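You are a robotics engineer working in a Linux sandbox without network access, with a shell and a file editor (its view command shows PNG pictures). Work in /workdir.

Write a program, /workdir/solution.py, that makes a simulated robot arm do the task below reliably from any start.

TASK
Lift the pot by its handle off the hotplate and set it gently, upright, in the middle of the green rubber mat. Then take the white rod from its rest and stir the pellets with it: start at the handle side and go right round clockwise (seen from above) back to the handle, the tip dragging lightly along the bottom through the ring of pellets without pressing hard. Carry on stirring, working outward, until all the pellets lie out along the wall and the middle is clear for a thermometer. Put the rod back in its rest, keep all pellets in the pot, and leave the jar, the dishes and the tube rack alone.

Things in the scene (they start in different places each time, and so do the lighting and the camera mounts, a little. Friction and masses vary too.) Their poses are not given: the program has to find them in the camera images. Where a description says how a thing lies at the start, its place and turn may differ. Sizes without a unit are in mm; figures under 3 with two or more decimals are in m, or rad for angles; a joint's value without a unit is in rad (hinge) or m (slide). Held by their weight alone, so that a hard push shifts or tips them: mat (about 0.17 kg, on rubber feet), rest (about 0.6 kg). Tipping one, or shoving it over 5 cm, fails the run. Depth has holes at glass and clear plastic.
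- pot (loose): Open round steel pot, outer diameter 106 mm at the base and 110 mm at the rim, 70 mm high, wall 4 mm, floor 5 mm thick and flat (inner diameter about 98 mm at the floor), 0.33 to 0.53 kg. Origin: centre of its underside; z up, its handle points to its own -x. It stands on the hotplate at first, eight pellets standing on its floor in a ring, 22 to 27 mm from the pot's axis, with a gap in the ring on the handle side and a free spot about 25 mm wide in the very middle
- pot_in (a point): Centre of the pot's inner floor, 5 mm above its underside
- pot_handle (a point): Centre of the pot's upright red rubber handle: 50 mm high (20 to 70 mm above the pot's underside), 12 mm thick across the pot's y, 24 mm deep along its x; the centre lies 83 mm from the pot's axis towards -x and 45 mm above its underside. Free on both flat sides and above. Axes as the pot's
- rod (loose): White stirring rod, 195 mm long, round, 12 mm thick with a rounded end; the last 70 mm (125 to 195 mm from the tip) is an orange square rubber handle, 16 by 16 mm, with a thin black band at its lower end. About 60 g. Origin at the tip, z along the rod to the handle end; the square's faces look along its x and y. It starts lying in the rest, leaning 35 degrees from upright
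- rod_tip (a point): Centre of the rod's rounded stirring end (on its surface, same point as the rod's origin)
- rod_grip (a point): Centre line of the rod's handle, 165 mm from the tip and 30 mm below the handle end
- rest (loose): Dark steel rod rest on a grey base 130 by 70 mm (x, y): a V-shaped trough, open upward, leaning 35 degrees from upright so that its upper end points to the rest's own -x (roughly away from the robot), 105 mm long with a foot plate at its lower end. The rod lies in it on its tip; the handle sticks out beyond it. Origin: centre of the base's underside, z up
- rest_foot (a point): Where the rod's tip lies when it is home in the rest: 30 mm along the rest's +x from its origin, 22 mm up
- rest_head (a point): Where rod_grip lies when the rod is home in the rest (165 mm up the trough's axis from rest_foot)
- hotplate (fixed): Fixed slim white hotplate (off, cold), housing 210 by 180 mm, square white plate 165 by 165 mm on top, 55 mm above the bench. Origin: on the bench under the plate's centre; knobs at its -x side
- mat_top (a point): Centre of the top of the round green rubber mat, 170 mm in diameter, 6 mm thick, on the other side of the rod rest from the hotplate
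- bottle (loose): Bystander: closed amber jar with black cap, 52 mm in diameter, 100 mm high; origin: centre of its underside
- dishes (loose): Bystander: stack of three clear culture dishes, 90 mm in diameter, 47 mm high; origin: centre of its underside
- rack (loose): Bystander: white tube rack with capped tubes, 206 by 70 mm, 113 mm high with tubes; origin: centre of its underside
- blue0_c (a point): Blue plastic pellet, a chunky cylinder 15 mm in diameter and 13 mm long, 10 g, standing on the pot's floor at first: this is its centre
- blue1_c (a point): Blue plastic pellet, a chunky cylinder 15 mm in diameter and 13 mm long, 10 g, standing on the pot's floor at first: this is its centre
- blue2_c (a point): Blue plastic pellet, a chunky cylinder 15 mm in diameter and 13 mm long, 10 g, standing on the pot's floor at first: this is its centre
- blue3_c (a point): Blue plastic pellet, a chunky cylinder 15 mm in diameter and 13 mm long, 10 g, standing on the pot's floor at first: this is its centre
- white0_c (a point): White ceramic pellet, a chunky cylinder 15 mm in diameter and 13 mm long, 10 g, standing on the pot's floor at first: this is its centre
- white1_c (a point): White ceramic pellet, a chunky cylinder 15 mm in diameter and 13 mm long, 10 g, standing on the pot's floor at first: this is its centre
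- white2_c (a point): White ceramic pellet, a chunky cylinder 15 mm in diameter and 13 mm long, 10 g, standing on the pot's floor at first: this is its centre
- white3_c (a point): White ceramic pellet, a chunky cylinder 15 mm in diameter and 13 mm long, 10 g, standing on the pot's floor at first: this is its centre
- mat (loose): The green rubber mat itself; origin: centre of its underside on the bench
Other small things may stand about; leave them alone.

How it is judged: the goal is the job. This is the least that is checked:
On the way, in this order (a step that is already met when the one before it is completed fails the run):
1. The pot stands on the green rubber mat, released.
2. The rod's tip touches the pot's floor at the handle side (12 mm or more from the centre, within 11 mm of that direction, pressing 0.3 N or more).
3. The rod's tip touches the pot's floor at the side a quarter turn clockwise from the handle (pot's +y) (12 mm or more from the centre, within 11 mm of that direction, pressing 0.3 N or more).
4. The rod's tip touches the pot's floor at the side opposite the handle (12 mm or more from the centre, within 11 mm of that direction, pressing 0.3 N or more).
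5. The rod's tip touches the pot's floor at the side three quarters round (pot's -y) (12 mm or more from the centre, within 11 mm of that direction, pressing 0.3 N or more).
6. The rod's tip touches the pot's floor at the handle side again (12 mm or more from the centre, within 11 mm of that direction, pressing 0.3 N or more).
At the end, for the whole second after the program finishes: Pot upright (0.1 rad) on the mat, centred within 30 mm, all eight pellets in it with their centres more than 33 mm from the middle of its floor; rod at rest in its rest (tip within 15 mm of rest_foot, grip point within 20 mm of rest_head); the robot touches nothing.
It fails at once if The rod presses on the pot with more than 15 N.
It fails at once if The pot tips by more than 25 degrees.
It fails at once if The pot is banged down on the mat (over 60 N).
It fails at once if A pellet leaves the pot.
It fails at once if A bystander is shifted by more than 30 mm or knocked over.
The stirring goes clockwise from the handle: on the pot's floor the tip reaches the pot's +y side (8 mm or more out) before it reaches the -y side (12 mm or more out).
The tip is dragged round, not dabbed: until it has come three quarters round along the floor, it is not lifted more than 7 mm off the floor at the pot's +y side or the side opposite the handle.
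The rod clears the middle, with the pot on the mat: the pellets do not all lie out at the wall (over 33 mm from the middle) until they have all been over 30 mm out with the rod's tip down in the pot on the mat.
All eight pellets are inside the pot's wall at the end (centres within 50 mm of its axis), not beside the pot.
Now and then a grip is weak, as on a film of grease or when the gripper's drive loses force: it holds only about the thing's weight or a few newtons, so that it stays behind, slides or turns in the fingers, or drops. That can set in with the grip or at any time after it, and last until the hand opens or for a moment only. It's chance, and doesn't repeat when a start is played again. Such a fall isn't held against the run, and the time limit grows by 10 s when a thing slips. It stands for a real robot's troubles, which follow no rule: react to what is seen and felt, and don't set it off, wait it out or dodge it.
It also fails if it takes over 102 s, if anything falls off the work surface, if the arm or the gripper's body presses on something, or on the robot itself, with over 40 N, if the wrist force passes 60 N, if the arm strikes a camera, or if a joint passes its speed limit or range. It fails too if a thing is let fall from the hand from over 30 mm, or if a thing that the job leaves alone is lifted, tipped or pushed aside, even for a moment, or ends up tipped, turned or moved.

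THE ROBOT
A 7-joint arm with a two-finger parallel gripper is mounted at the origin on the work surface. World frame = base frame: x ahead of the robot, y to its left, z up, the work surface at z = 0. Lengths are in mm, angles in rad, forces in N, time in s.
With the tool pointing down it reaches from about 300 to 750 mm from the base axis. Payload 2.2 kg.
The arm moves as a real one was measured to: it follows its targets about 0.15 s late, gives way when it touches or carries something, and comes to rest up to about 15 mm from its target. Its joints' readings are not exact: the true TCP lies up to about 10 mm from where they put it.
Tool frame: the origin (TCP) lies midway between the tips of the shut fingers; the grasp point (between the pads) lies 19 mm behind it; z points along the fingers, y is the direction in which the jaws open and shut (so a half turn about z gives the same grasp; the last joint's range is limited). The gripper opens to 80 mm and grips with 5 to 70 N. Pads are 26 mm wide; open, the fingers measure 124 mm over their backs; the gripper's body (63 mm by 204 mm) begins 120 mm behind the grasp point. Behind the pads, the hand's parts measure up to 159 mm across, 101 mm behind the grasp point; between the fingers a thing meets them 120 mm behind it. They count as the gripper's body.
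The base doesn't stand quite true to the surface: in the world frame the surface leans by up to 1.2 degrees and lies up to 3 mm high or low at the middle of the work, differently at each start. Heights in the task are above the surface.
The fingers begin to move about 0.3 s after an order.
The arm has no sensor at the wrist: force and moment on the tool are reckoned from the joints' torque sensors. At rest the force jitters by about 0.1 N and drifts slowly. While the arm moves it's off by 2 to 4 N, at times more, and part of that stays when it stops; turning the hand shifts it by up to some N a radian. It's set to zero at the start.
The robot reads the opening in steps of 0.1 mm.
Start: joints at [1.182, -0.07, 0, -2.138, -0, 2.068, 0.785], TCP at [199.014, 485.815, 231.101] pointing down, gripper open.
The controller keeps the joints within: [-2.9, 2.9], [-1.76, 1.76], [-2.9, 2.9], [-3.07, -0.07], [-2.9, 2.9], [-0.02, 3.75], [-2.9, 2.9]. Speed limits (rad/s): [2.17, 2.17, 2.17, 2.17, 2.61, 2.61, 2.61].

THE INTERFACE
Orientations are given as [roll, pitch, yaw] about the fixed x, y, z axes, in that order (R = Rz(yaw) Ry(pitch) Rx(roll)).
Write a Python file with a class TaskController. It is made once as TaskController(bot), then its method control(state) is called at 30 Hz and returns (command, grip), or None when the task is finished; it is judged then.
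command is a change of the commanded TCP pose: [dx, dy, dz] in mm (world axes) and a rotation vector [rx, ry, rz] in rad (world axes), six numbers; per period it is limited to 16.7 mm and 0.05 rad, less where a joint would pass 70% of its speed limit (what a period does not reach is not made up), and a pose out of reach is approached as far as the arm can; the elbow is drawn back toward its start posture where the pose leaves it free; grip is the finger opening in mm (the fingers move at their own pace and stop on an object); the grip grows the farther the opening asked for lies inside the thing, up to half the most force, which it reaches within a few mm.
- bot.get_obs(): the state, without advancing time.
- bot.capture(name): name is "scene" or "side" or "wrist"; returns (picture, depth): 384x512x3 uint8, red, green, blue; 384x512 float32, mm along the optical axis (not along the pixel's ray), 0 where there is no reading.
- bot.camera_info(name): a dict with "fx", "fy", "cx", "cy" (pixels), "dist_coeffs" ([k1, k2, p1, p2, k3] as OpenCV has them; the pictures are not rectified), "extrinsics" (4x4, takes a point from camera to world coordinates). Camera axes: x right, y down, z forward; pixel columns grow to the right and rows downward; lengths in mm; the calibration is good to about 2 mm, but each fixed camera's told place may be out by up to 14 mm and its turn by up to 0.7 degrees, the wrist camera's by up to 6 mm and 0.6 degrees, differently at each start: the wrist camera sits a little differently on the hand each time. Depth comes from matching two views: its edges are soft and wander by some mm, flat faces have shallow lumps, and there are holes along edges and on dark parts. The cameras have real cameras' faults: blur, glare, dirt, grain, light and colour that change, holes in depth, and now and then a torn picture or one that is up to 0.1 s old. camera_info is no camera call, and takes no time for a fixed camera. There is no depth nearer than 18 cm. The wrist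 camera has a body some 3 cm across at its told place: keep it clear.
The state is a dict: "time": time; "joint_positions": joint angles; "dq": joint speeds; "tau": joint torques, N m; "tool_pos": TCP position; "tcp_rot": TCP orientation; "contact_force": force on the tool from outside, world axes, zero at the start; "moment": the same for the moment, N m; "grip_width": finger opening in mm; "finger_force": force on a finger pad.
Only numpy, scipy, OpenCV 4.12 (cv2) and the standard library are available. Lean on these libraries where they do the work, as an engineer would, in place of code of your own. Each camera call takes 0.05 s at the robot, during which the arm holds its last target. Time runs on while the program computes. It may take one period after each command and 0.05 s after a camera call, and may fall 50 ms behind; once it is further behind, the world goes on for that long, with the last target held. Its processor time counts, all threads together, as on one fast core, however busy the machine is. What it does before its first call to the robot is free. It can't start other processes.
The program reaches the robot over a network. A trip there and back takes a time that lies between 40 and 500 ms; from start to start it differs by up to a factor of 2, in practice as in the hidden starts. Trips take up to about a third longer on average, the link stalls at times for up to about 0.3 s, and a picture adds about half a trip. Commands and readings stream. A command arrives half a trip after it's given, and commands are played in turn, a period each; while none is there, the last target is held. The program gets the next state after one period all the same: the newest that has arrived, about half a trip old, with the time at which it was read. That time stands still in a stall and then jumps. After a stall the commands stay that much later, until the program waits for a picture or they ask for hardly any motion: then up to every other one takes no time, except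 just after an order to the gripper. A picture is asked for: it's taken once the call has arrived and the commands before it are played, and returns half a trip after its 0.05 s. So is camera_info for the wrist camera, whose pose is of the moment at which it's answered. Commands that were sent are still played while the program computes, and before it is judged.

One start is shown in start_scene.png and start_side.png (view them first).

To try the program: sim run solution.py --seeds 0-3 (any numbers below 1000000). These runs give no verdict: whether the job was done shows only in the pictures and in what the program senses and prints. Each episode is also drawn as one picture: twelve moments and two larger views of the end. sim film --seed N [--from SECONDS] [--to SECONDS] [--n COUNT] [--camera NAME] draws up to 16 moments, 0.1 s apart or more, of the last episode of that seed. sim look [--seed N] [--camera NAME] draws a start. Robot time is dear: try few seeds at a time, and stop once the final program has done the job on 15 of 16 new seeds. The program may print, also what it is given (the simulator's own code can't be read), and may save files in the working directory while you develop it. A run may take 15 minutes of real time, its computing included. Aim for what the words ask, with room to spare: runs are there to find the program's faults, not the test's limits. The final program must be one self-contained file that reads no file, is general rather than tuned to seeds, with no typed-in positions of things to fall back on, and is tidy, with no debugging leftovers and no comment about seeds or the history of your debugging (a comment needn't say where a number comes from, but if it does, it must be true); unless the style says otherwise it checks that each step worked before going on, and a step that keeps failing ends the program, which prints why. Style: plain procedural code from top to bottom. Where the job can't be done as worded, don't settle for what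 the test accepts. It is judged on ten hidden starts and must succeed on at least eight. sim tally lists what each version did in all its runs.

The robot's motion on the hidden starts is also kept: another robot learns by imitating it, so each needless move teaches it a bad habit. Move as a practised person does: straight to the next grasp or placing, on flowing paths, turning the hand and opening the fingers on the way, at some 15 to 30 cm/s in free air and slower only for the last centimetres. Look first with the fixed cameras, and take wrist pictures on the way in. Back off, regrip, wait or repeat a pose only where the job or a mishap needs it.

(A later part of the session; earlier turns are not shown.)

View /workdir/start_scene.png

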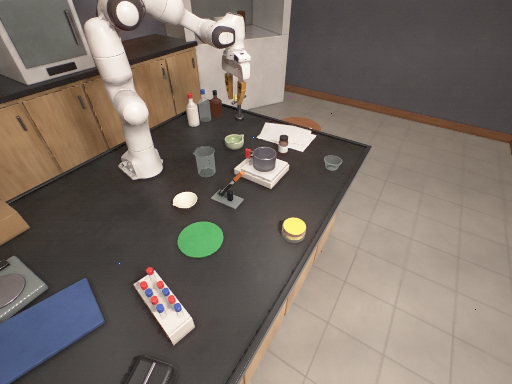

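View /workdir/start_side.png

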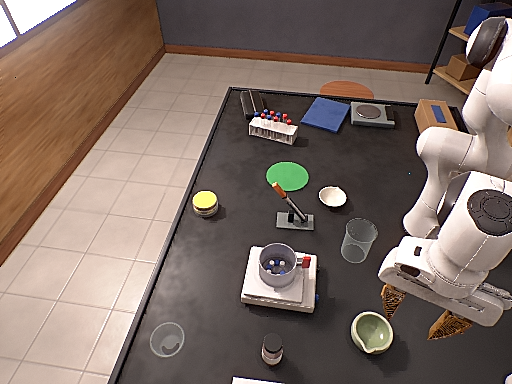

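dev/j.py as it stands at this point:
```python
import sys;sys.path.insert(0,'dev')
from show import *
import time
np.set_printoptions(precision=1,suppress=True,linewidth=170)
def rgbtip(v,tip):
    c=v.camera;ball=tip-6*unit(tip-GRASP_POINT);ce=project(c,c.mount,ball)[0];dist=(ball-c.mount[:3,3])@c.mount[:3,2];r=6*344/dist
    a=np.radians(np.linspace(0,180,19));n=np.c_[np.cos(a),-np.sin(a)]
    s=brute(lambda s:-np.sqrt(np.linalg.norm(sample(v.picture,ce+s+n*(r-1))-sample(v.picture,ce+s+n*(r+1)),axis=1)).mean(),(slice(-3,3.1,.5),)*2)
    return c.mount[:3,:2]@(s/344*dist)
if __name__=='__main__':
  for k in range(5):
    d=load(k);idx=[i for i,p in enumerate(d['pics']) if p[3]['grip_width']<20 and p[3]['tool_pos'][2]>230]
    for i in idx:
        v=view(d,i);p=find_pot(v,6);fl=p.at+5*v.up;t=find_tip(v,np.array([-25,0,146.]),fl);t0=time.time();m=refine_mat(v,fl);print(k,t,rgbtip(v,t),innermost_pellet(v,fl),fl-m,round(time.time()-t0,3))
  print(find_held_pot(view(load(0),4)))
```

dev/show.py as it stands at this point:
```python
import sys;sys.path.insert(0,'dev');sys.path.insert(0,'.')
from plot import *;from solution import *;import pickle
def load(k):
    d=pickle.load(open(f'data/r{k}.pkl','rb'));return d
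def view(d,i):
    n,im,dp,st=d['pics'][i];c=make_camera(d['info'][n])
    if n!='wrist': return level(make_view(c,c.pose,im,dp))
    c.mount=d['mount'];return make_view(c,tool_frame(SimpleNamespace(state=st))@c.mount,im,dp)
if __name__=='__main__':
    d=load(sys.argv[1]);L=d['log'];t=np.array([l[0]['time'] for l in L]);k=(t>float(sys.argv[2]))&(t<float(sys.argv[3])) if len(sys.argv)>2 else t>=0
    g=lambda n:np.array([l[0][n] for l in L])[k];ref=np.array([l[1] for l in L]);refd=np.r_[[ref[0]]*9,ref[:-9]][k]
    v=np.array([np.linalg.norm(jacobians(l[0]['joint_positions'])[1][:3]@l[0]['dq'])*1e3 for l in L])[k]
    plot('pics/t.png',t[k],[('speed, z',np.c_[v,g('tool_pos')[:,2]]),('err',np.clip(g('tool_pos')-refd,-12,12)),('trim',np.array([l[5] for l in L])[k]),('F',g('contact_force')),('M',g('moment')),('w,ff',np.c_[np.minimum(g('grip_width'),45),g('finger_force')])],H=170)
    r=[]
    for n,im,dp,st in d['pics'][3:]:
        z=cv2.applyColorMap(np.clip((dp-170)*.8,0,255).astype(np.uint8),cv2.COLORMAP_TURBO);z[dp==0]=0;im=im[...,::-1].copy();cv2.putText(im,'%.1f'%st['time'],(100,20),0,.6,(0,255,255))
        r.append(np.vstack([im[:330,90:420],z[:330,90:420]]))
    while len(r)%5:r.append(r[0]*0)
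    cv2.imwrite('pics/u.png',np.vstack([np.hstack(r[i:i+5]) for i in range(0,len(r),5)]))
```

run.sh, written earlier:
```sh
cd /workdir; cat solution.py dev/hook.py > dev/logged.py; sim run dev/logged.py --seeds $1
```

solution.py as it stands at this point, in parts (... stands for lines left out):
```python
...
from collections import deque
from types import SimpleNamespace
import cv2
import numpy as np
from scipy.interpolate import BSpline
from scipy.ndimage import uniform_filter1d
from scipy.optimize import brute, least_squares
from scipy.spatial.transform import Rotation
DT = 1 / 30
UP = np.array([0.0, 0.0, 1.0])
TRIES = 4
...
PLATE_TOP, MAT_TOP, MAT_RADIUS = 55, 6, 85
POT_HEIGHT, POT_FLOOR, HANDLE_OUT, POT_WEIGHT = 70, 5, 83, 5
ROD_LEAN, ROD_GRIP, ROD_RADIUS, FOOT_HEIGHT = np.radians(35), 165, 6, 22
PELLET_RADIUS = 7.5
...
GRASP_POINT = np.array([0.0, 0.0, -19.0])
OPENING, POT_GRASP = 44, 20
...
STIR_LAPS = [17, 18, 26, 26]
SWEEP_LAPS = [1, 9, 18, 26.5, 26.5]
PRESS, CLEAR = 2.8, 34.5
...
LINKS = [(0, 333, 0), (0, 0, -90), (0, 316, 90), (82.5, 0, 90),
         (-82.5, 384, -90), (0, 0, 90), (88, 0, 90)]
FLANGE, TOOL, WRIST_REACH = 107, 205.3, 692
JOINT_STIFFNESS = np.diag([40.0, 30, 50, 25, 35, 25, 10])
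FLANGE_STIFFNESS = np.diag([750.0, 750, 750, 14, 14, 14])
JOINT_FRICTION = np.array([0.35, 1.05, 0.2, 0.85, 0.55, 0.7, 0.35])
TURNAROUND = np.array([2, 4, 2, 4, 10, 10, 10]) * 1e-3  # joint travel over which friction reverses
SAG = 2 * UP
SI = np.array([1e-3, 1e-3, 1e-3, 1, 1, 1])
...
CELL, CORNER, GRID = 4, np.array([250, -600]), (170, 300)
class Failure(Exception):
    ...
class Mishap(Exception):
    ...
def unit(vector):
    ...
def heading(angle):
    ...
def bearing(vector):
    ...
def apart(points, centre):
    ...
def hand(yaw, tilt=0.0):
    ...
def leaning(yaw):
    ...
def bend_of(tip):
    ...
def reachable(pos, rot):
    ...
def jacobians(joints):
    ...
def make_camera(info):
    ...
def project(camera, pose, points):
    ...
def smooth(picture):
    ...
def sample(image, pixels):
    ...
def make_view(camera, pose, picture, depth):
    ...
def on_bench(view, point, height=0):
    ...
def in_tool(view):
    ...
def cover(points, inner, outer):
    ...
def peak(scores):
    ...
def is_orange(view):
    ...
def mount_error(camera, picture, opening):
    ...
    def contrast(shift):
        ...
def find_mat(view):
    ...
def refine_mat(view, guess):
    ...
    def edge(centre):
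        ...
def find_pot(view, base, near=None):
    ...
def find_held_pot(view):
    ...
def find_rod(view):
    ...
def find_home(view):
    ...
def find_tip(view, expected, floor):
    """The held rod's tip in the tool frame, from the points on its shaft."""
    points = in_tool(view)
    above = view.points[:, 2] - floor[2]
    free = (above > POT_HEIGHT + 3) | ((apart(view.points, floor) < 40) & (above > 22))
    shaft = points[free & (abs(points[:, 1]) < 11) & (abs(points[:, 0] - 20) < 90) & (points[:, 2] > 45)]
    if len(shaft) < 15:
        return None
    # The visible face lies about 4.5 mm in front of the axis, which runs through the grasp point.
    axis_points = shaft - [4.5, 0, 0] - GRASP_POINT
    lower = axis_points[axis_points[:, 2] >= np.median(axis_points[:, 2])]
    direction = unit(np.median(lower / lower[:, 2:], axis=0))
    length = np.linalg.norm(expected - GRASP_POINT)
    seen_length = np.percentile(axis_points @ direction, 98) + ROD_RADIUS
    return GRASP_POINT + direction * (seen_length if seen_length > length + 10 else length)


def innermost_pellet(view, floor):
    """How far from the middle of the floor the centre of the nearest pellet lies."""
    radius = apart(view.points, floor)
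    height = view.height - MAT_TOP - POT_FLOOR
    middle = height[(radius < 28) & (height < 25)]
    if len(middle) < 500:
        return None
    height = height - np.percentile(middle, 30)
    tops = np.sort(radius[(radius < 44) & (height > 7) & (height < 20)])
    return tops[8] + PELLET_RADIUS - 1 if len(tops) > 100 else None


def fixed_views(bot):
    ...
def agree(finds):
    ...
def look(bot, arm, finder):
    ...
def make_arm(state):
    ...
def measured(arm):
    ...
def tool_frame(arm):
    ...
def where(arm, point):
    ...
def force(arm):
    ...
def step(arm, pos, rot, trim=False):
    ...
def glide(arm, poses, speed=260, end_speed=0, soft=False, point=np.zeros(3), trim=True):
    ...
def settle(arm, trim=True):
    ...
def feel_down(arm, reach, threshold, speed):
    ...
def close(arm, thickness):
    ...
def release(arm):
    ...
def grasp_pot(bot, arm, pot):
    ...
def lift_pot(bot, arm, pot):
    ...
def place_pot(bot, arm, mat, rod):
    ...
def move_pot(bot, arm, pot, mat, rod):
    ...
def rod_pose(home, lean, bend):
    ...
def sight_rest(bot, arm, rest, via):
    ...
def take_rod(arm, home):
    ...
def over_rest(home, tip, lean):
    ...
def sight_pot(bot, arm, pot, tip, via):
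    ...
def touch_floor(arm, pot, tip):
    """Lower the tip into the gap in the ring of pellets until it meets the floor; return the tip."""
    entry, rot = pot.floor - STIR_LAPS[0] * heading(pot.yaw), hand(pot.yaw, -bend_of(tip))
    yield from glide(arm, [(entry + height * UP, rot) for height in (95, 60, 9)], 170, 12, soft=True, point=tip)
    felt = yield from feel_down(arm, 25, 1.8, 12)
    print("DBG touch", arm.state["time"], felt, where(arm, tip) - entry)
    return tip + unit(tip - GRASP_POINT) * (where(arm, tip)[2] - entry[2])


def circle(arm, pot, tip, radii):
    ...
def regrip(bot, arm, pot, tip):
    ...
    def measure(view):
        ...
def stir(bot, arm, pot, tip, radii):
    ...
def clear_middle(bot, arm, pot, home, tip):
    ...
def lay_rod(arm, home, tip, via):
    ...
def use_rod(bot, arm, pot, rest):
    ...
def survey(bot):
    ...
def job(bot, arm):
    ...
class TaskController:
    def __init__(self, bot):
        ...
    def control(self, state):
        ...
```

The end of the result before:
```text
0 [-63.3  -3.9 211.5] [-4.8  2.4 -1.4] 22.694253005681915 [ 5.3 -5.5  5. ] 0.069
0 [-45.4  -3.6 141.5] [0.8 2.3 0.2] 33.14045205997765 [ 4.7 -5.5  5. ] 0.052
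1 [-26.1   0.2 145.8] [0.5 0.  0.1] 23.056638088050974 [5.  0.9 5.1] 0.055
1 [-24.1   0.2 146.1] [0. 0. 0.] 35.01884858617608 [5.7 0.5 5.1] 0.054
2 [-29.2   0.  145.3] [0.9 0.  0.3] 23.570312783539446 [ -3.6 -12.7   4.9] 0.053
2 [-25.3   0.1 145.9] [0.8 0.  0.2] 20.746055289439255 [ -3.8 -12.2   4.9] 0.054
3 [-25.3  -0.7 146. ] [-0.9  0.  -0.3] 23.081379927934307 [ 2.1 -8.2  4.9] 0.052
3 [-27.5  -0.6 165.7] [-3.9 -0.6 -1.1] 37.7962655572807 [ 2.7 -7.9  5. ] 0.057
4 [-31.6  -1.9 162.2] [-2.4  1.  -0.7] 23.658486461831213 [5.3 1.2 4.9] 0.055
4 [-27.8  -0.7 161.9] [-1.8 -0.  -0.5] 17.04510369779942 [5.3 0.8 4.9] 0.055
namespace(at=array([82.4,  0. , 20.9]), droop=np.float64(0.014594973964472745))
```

```bash
cd /workdir; python3 - <<'E'
s=open('solution.py').read()
a=s.index("    axis_points = shaft - [4.5");b=s.index("def innermost_pellet")
s=s[:a]+'''    shaft = shaft - [4.5, 0, 0] - GRASP_POINT
    out = np.linalg.norm(shaft, axis=1)
    counts, ends = np.histogram(out, np.arange(60, 221, 8))
    seen_length = ends[1:][counts >= 0.35 * counts.max()][-1]  # stray edge points lie thinly beyond
    lower = shaft[(out < seen_length) & (out > seen_length - 60)]
    length = np.linalg.norm(expected - GRASP_POINT)
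    if seen_length > length + 8:  # the rod has slid out of the fingers a little
        length = seen_length + 4
    return GRASP_POINT + length * unit(np.median(lower / lower[:, 2:], axis=0))


'''+s[b:]
s=s.replace('''    yield from glide(arm, [(entry + height * UP, rot) for height in (95, 60, 9)], 170, 12, soft=True, point=tip)
    felt = yield from feel_down(arm, 25, 1.8, 12)
''','''    free = force(arm)[2]
    for command in glide(arm, [(entry + up * UP, rot) for up in (95, 60, 9)], 170, 12, soft=True, point=tip):
        yield command
        if force(arm)[2] - free > 5:
            felt = "early"
            break
    else:
        felt = yield from feel_down(arm, 25, 1.8, 12)
''')
s=s.replace('''    return tip + unit(tip - GRASP_POINT) * (where(arm, tip)[2] - entry[2])''','''    arm.pos, arm.pace = np.r_[arm.pos[:2], measured(arm)[0][2]], 0.0
    return tip + unit(tip - GRASP_POINT) * (where(arm, tip)[2] - entry[2])''')
open('solution.py','w').write(s)
E
python3 dev/j.py; bash dev/run.sh 4-7
```

```text
0 [-43.5  -2.8 142.1] [0.5 1.1 0.1] 22.694253005681915 [ 5.3 -5.5  5. ] 0.056
0 [-45.2  -3.8 141.6] [0.5 2.3 0.1] 33.14045205997765 [ 4.7 -5.5  5. ] 0.049
1 [-26.1  -0.  145.8] [0.5 0.5 0.2] 23.056638088050974 [5.  0.9 5.1] 0.051
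1 [-24.3   0.1 146.1] [-0.   0.2 -0. ] 35.01884858617608 [5.7 0.5 5.1] 0.053
2 [-29.    0.2 145.3] [1.  0.  0.3] 23.570312783539446 [ -3.6 -12.7   4.9] 0.052
2 [-25.3   0.1 145.9] [ 1.  -0.   0.3] 20.746055289439255 [ -3.8 -12.2   4.9] 0.053
3 [-26.3  -0.5 145.8] [-0.  -0.3 -0. ] 23.081379927934307 [ 2.1 -8.2  4.9] 0.053
3 [-24.5  -0.6 146.1] [-1.4 -0.5 -0.4] 37.7962655572807 [ 2.7 -7.9  5. ] 0.051
4 [-28.3  -2.6 145.4] [-0.6  1.4 -0.2] 23.658486461831213 [5.3 1.2 4.9] 0.052
4 [-25.1  -1.1 146. ] [-0.   0.4 -0. ] 17.04510369779942 [5.3 0.8 4.9] 0.051
namespace(at=array([82.4,  0. , 20.9]), droop=np.float64(0.014594973964472745))
seed 4: ran (40.1 s, 0.45 s of it while the program computed)
  peaks (forces smoothed over 0.04 s; joint_speed as a share of its limit): {'wrist_N': 7.44, 'joint_speed': 0.58}
  printed:
    LOG 5
    DBG lift 6.9 10.454190885322348 5.967393438315255
    DBG held (at=([81.26,  0.  , 24.7 ]), droop=(0.04275878415300495)) [-6.91  0.67  7.06]
    DBG down 12.7917 [ 1.13  2.75 -0.07]
    DBG rod 17.95 8.0 [ 1.68 -1.51  1.17]
    DBG sight 20.85 off mat [-1.97  1.9 ] [-24.82  -0.   146.05] [-27.93  -2.09 145.54] 23.25380540238919
    DBG touch 22.9583 True [-0.74 -0.04  3.03]
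    STIR 22.9583 507.9624479906084 -354.4907796195782 16.054907045864315 -28.43652369524744 -2.130790424086885 148.53090136898163
    STIREND 31.925 -0.572188885836629
    DBG sight 33.425 off mat [-1.7   1.98] [-28.44  -2.13 148.53] [-26.06  -2.06 148.92] 35.15567026757066
    DBG laid 36.575 35.0 [ 1.77 -3.69  1.26]
    DBG end [ 4.78 -2.25  0.65] -0.03764854624917424
    Done: the pot is on the mat, its middle is clear and the rod is in its rest.
seed 5: ran (40.23 s, 0.47 s of it while the program computed)
  peaks (forces smoothed over 0.04 s; joint_speed as a share of its limit): {'wrist_N': 7.03, 'joint_speed': 0.67}
  printed:
    LOG 7
    DBG lift 7.6 16.91686057119645 5.683536745100182
    DBG held (at=([78.73,  0.  , 29.44]), droop=(0.09922447563385339)) [7.69 8.81 7.57]
    DBG down 12.8917 [-0.59 -2.51  2.09]
    DBG rod 18.0917 8.0 [1.92 1.89 2.26]
    DBG sight 20.925 off mat [ 0.06 -5.29] [-24.56   0.   147.08] [-27.48   1.54 146.61] 22.780622629610694
    DBG touch 22.9917 True [-0.29 -1.58  3.37]
    STIR 22.9917 572.8220712715619 318.3930390009956 17.919539105712612 -28.034932017954194 1.5733635981079106 149.9368066702484
    STIREND 31.9667 0.20377820532565363
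    DBG sight 33.4667 off mat [-0.55 -5.19] [-28.03   1.57 149.94] [-28.05   0.65 149.94] 37.86360484560447
    DBG laid 36.6417 35.0 [2.27 2.83 1.7 ]
    DBG end [1.82 1.74 0.69] 0.04608473607917318
    Done: the pot is on the mat, its middle is clear and the rod is in its rest.
seed 6: ran (40.81 s, 0.47 s of it while the program computed)
  peaks (forces smoothed over 0.04 s; joint_speed as a share of its limit): {'wrist_N': 6.88, 'joint_speed': 0.82}
  printed:
    LOG 6
    DBG lift 7.2 12.267673694957935 6.264205810870551
    DBG held (at=([81.73,  0.  , 22.87]), droop=(0.0315348115174845)) [-8.79 -0.75 11.16]
    DBG down 12.95 [ 0.85  3.53 -0.92]
    DBG rod 18.55 9.0 [3.79 0.48 1.56]
    DBG sight 21.7083 off mat [-1.1   1.16] [-29.64   0.   146.73] [-27.84  -0.11 147.05] 23.673210221198218
    DBG touch 23.6583 True [-1.24  0.02  3.16]
    STIR 23.6583 669.3716014394801 -229.6125567814867 20.28873985264209 -28.363516836043253 -0.10739848948804906 150.1570184596037
    STIREND 32.625 -0.6394187204949379
    DBG sight 34.3167 off mat [-0.26  0.86] [-28.36  -0.11 150.16] [-25.6    0.02 150.6 ] 36.079403311526875
    DBG laid 37.3667 35.0 [ 4.37 -2.75  0.72]
    Stopped: the rod is not in its rest
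seed 7: ran (41.82 s, 0.42 s of it while the program computed)
  peaks (forces smoothed over 0.04 s; joint_speed as a share of its limit): {'wrist_N': 6.34, 'joint_speed': 0.83}
  printed:
    LOG 8
    DBG lift 8.2 11.110592189966113 7.094977065386097
    DBG held (at=([82.06,  0.  , 22.36]), droop=(0.023413067771273017)) [ 5.91  7.38 10.98]
    DBG down 13.95 [-0.09 -2.67  1.06]
    DBG rod 19.775 8.0 [3.96 1.25 1.66]
    DBG sight 22.8583 off mat [-0.24 -4.06] [-26.85   0.   147.35] [-27.32   0.12 147.27] 22.82125963230542
    DBG touch 24.6417 True [-1.67 -0.32  4.98]
    STIR 24.6417 627.9034655379103 202.30409669709397 23.471688393591812 -28.12926572487145 0.12294039375666105 152.1877582977693
    STIREND 33.6 -0.0017728484803546662
    DBG sight 35.3 off mat [ 0.01 -4.44] [-28.13   0.12 152.19] [-26.66   0.69 152.42] 37.28011107919744
    DBG laid 38.525 35.0 [3.98 2.18 1.33]
    DBG end [4.74 0.49 0.31] 0.030585293003857705
    Done: the pot is on the mat, its middle is clear and the rod is in its rest.
seed 4 drawn, picture: /workdir/pics/film_20_4.png
seed 5 drawn, picture: /workdir/pics/film_20_5.png
seed 6 drawn, picture: /workdir/pics/film_20_6.png
seed 7 drawn, picture: /workdir/pics/film_20_7.png
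4 run
```

```bash
cd /workdir; python3 dev/show.py 7; cp pics/t.png pics/v.png; python3 dev/show.py 6
```

View /workdir/pics/u.png

View /workdir/pics/v.png

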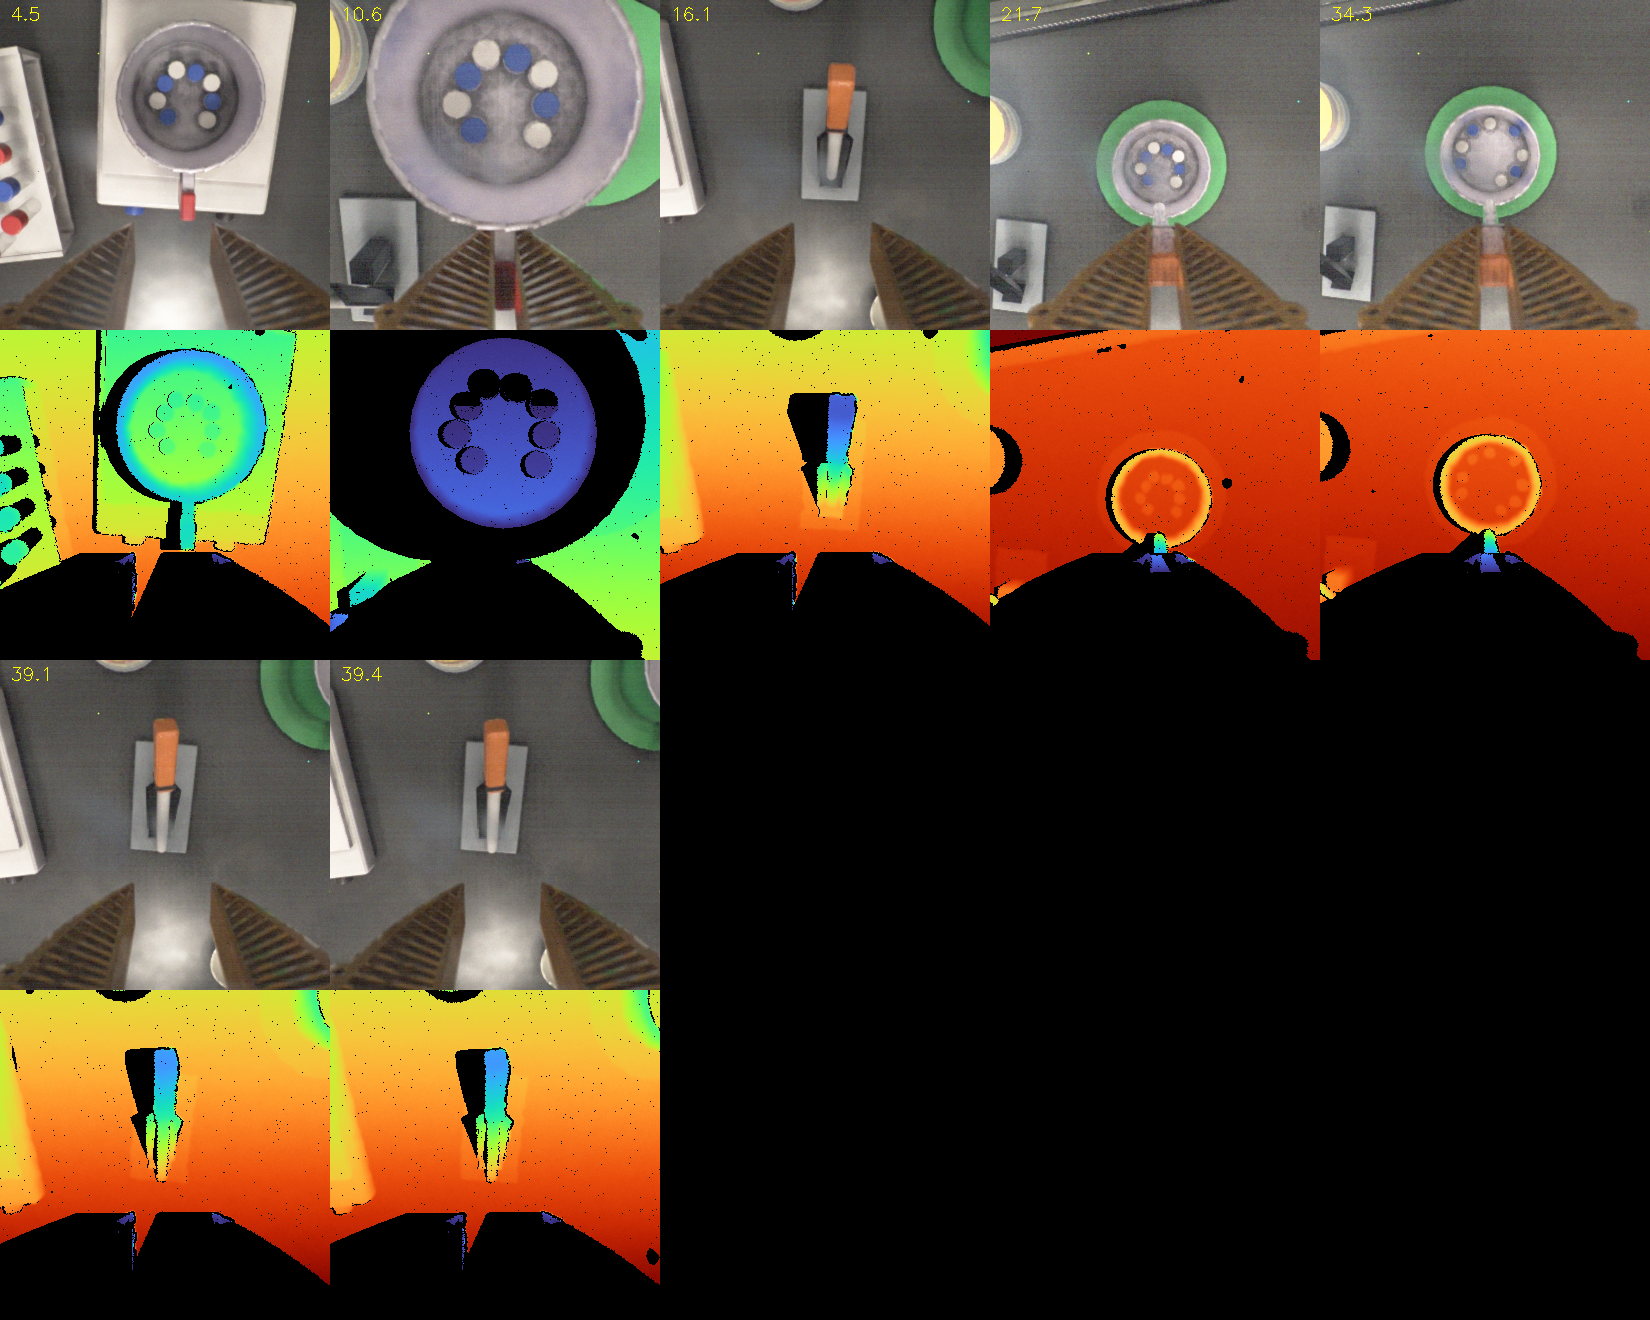

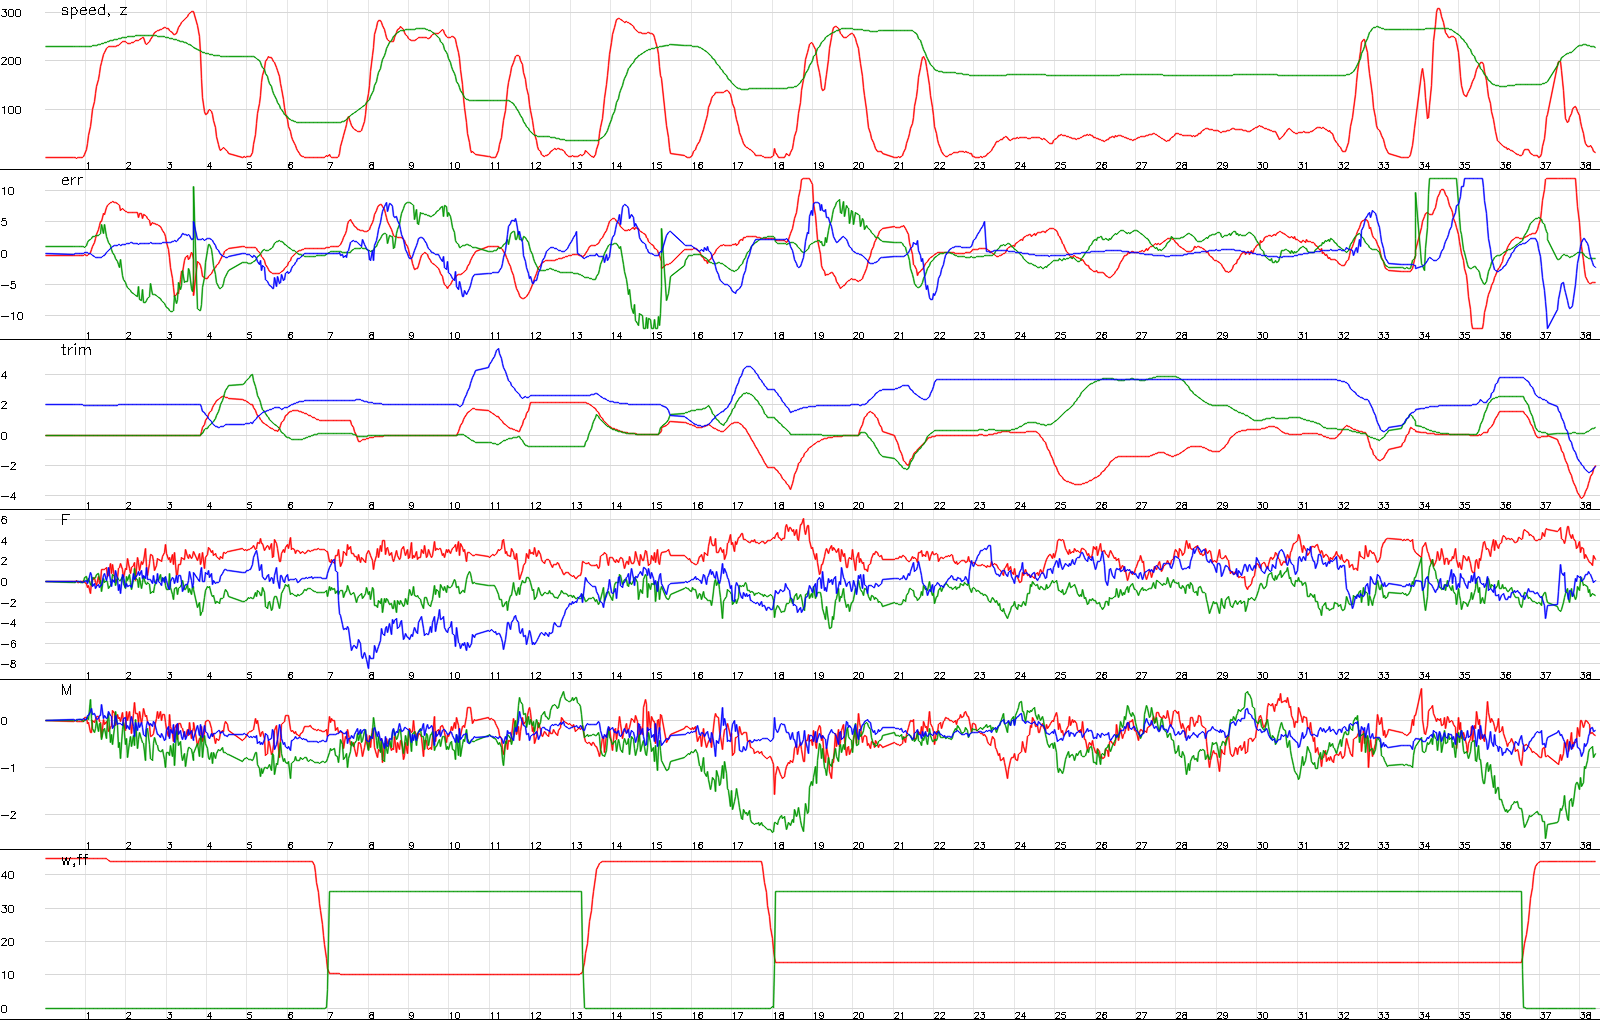

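```bash
cd /workdir; sim film --seed 6 --from 35.6 --to 38.2 --n 12 --camera side; python3 dev/show.py 6 33 40
cat > dev/k.py <<'E'
import sys;sys.path.insert(0,'dev')
from show import *
np.set_printoptions(precision=1,suppress=True,linewidth=170)
d=load(6);L=d['log'];tip=np.array([-25.6,0,150.6]);h=find_home(view(d,5));print(h.foot,h.yaw)
B=np.array([heading(h.yaw),h.side,UP])
for l in L[::2]:
    if 35<l[0]['time']<37.5:
        p,r=measured(SimpleNamespace(state=l[0]));print(round(l[0]['time'],2),B@(p+r.apply(tip)-h.foot),B@(l[1]+Rotation.from_quat(l[2]).apply(tip)-h.foot),l[0]['contact_force'],np.degrees(np.arccos(-r.apply(UP)[2])).round(1))
E
python3 dev/k.py; ls -t pics | head -3
```

```text
picture: /workdir/pics/part_0_6.png
[533.8 -12.7  31.5] -0.2138353056774902
35.03 [ 116.3 -152.7   84.9] [ 66.  -94.2  90.1] [ 1.2 -5.2  0.1] 7.5
35.1 [ 107.8 -138.6   86.2] [ 55.5 -80.7  89.9] [ 1.6 -3.9  0.9] 7.0
35.17 [  97.8 -123.4   87.4] [ 45.2 -67.2  89.2] [ 1.1 -3.2 -0.1] 6.5
35.23 [  87.4 -109.    88.6] [ 34.8 -53.7  87.9] [ 2.4 -3.2 -0.7] 6.0
35.3 [ 76.7 -95.6  89.4] [ 24.7 -40.5  85.6] [ 0.6 -2.9 -0.1] 5.5
35.37 [ 65.8 -82.5  89.7] [ 15.2 -28.2  82.2] [ 0.7 -2.8 -0.5] 5.0
35.43 [ 54.9 -69.3  89.3] [  7.4 -17.9  77.7] [ 1.9 -3.2 -0.4] 4.4
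35.5 [ 44.  -55.9  88.4] [  1.5 -10.2  72.2] [ 0.8 -2.6  0.3] 3.9
35.57 [ 33.2 -42.5  86.7] [-2.5 -5.  65.8] [ 1.2 -3.9 -0.5] 3.2
35.62 [ 24.1 -31.1  84.5] [-4.8 -1.8 58.3] [ 0.8 -4.3  0.3] 2.7
35.7 [ 13.2 -18.   80.5] [-5.7 -0.5 49.5] [ 0.6 -2.9  0.7] 1.9
35.77 [ 5.6 -9.  75.7] [-5.7 -0.3 39.8] [ 0.2 -1.8  0.6] 1.2
35.83 [ 0.6 -3.7 71.1] [-5.6 -0.2 30.6] [ 0.3 -2.6  1.6] 0.6
35.9 [-3.4 -0.1 63.8] [-5.3 -0.2 22.8] [ 0.2 -1.7  0.8] 0.4
35.97 [-5.9  0.8 55.9] [-5.  -0.1 16.7] [-0.4 -1.9  0.2] 1.3
36.02 [-7.   0.7 48.3] [-4.5 -0.1 12.2] [-1.4 -2.1  0.3] 2.4
36.1 [-7.3  0.1 38.4] [-4.  -0.1  9.1] [-0.5 -2.3  0.2] 4.2
36.17 [-6.5 -0.7 29.9] [-3.5 -0.   7. ] [-0.1 -2.7 -0.8] 6.3
36.23 [-4.6 -1.3 22.2] [-3.  -0.   5.6] [-0.1 -3.9 -0.7] 8.8
36.3 [-2.1 -1.2 15.2] [-2.6 -0.   4.7] [ 0.  -3.6 -1. ] 11.4
36.37 [-0.2 -0.7  9. ] [-2.3 -0.   4.1] [ 1.5 -4.4 -1. ] 14.0
36.43 [ 0.9 -0.1  4.1] [-2.  -0.   3.6] [ 1.  -2.7 -0.4] 16.5
36.49 [1.3 0.1 1. ] [-1.8 -0.   3.3] [ 1.  -2.7 -1.5] 18.5
36.57 [ 1.8 -0.  -1. ] [-1.7 -0.   3.2] [ 1.8 -3.  -1.4] 20.6
36.63 [ 1.5 -0.  -0.9] [-1.6 -0.   3.1] [ 1.6 -3.1 -1.9] 22.2
36.69 [ 1.1 -0.2 -0.7] [-1.5 -0.   3. ] [ 1.8 -3.3 -1.6] 23.3
36.77 [ 0.9 -0.5 -0.3] [-1.5 -0.   3. ] [ 1.6 -2.8 -1.4] 24.4
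36.83 [ 1.  -0.6  0.2] [-1.5 -0.   3. ] [ 0.5 -3.1 -1.8] 25.1
36.9 [ 1.4 -0.6  0.8] [-1.5 -0.   3. ] [ 0.1 -3.1 -2.2] 25.6
36.97 [ 1.9 -0.5  1.3] [-1.5 -0.   3. ] [-0.1 -3.1 -2. ] 25.9
37.03 [ 2.4 -0.6  1.9] [-1.5 -0.   3. ] [ 0.1 -3.  -2. ] 26.0
37.1 [ 2.8 -0.7  2.5] [-1.5 -0.   3. ] [-0.2 -2.7 -2.4] 26.1
37.16 [ 3.1 -0.8  2.9] [-1.5 -0.   3. ] [-0.4 -3.  -2.2] 26.1
37.23 [ 3.1 -1.1  3.4] [-1.5 -0.   3. ] [-0.5 -2.9 -2.5] 26.1
37.3 [ 3.2 -1.3  3.6] [-1.5 -0.   3. ] [-0.2 -2.9 -2.8] 26.1
37.37 [ 3.4 -1.8  3.7] [-2.1 -0.   3.7] [ 0.  -3.4 -2.6] 26.1
37.43 [ 3.5 -2.2  3.8] [-3.8 -0.   5.8] [ 0.  -3.7 -2.3] 26.0
u.png
t.png
part_0_6.png
```

View /workdir/pics/part_0_6.png

View /workdir/pics/film_20_6.png

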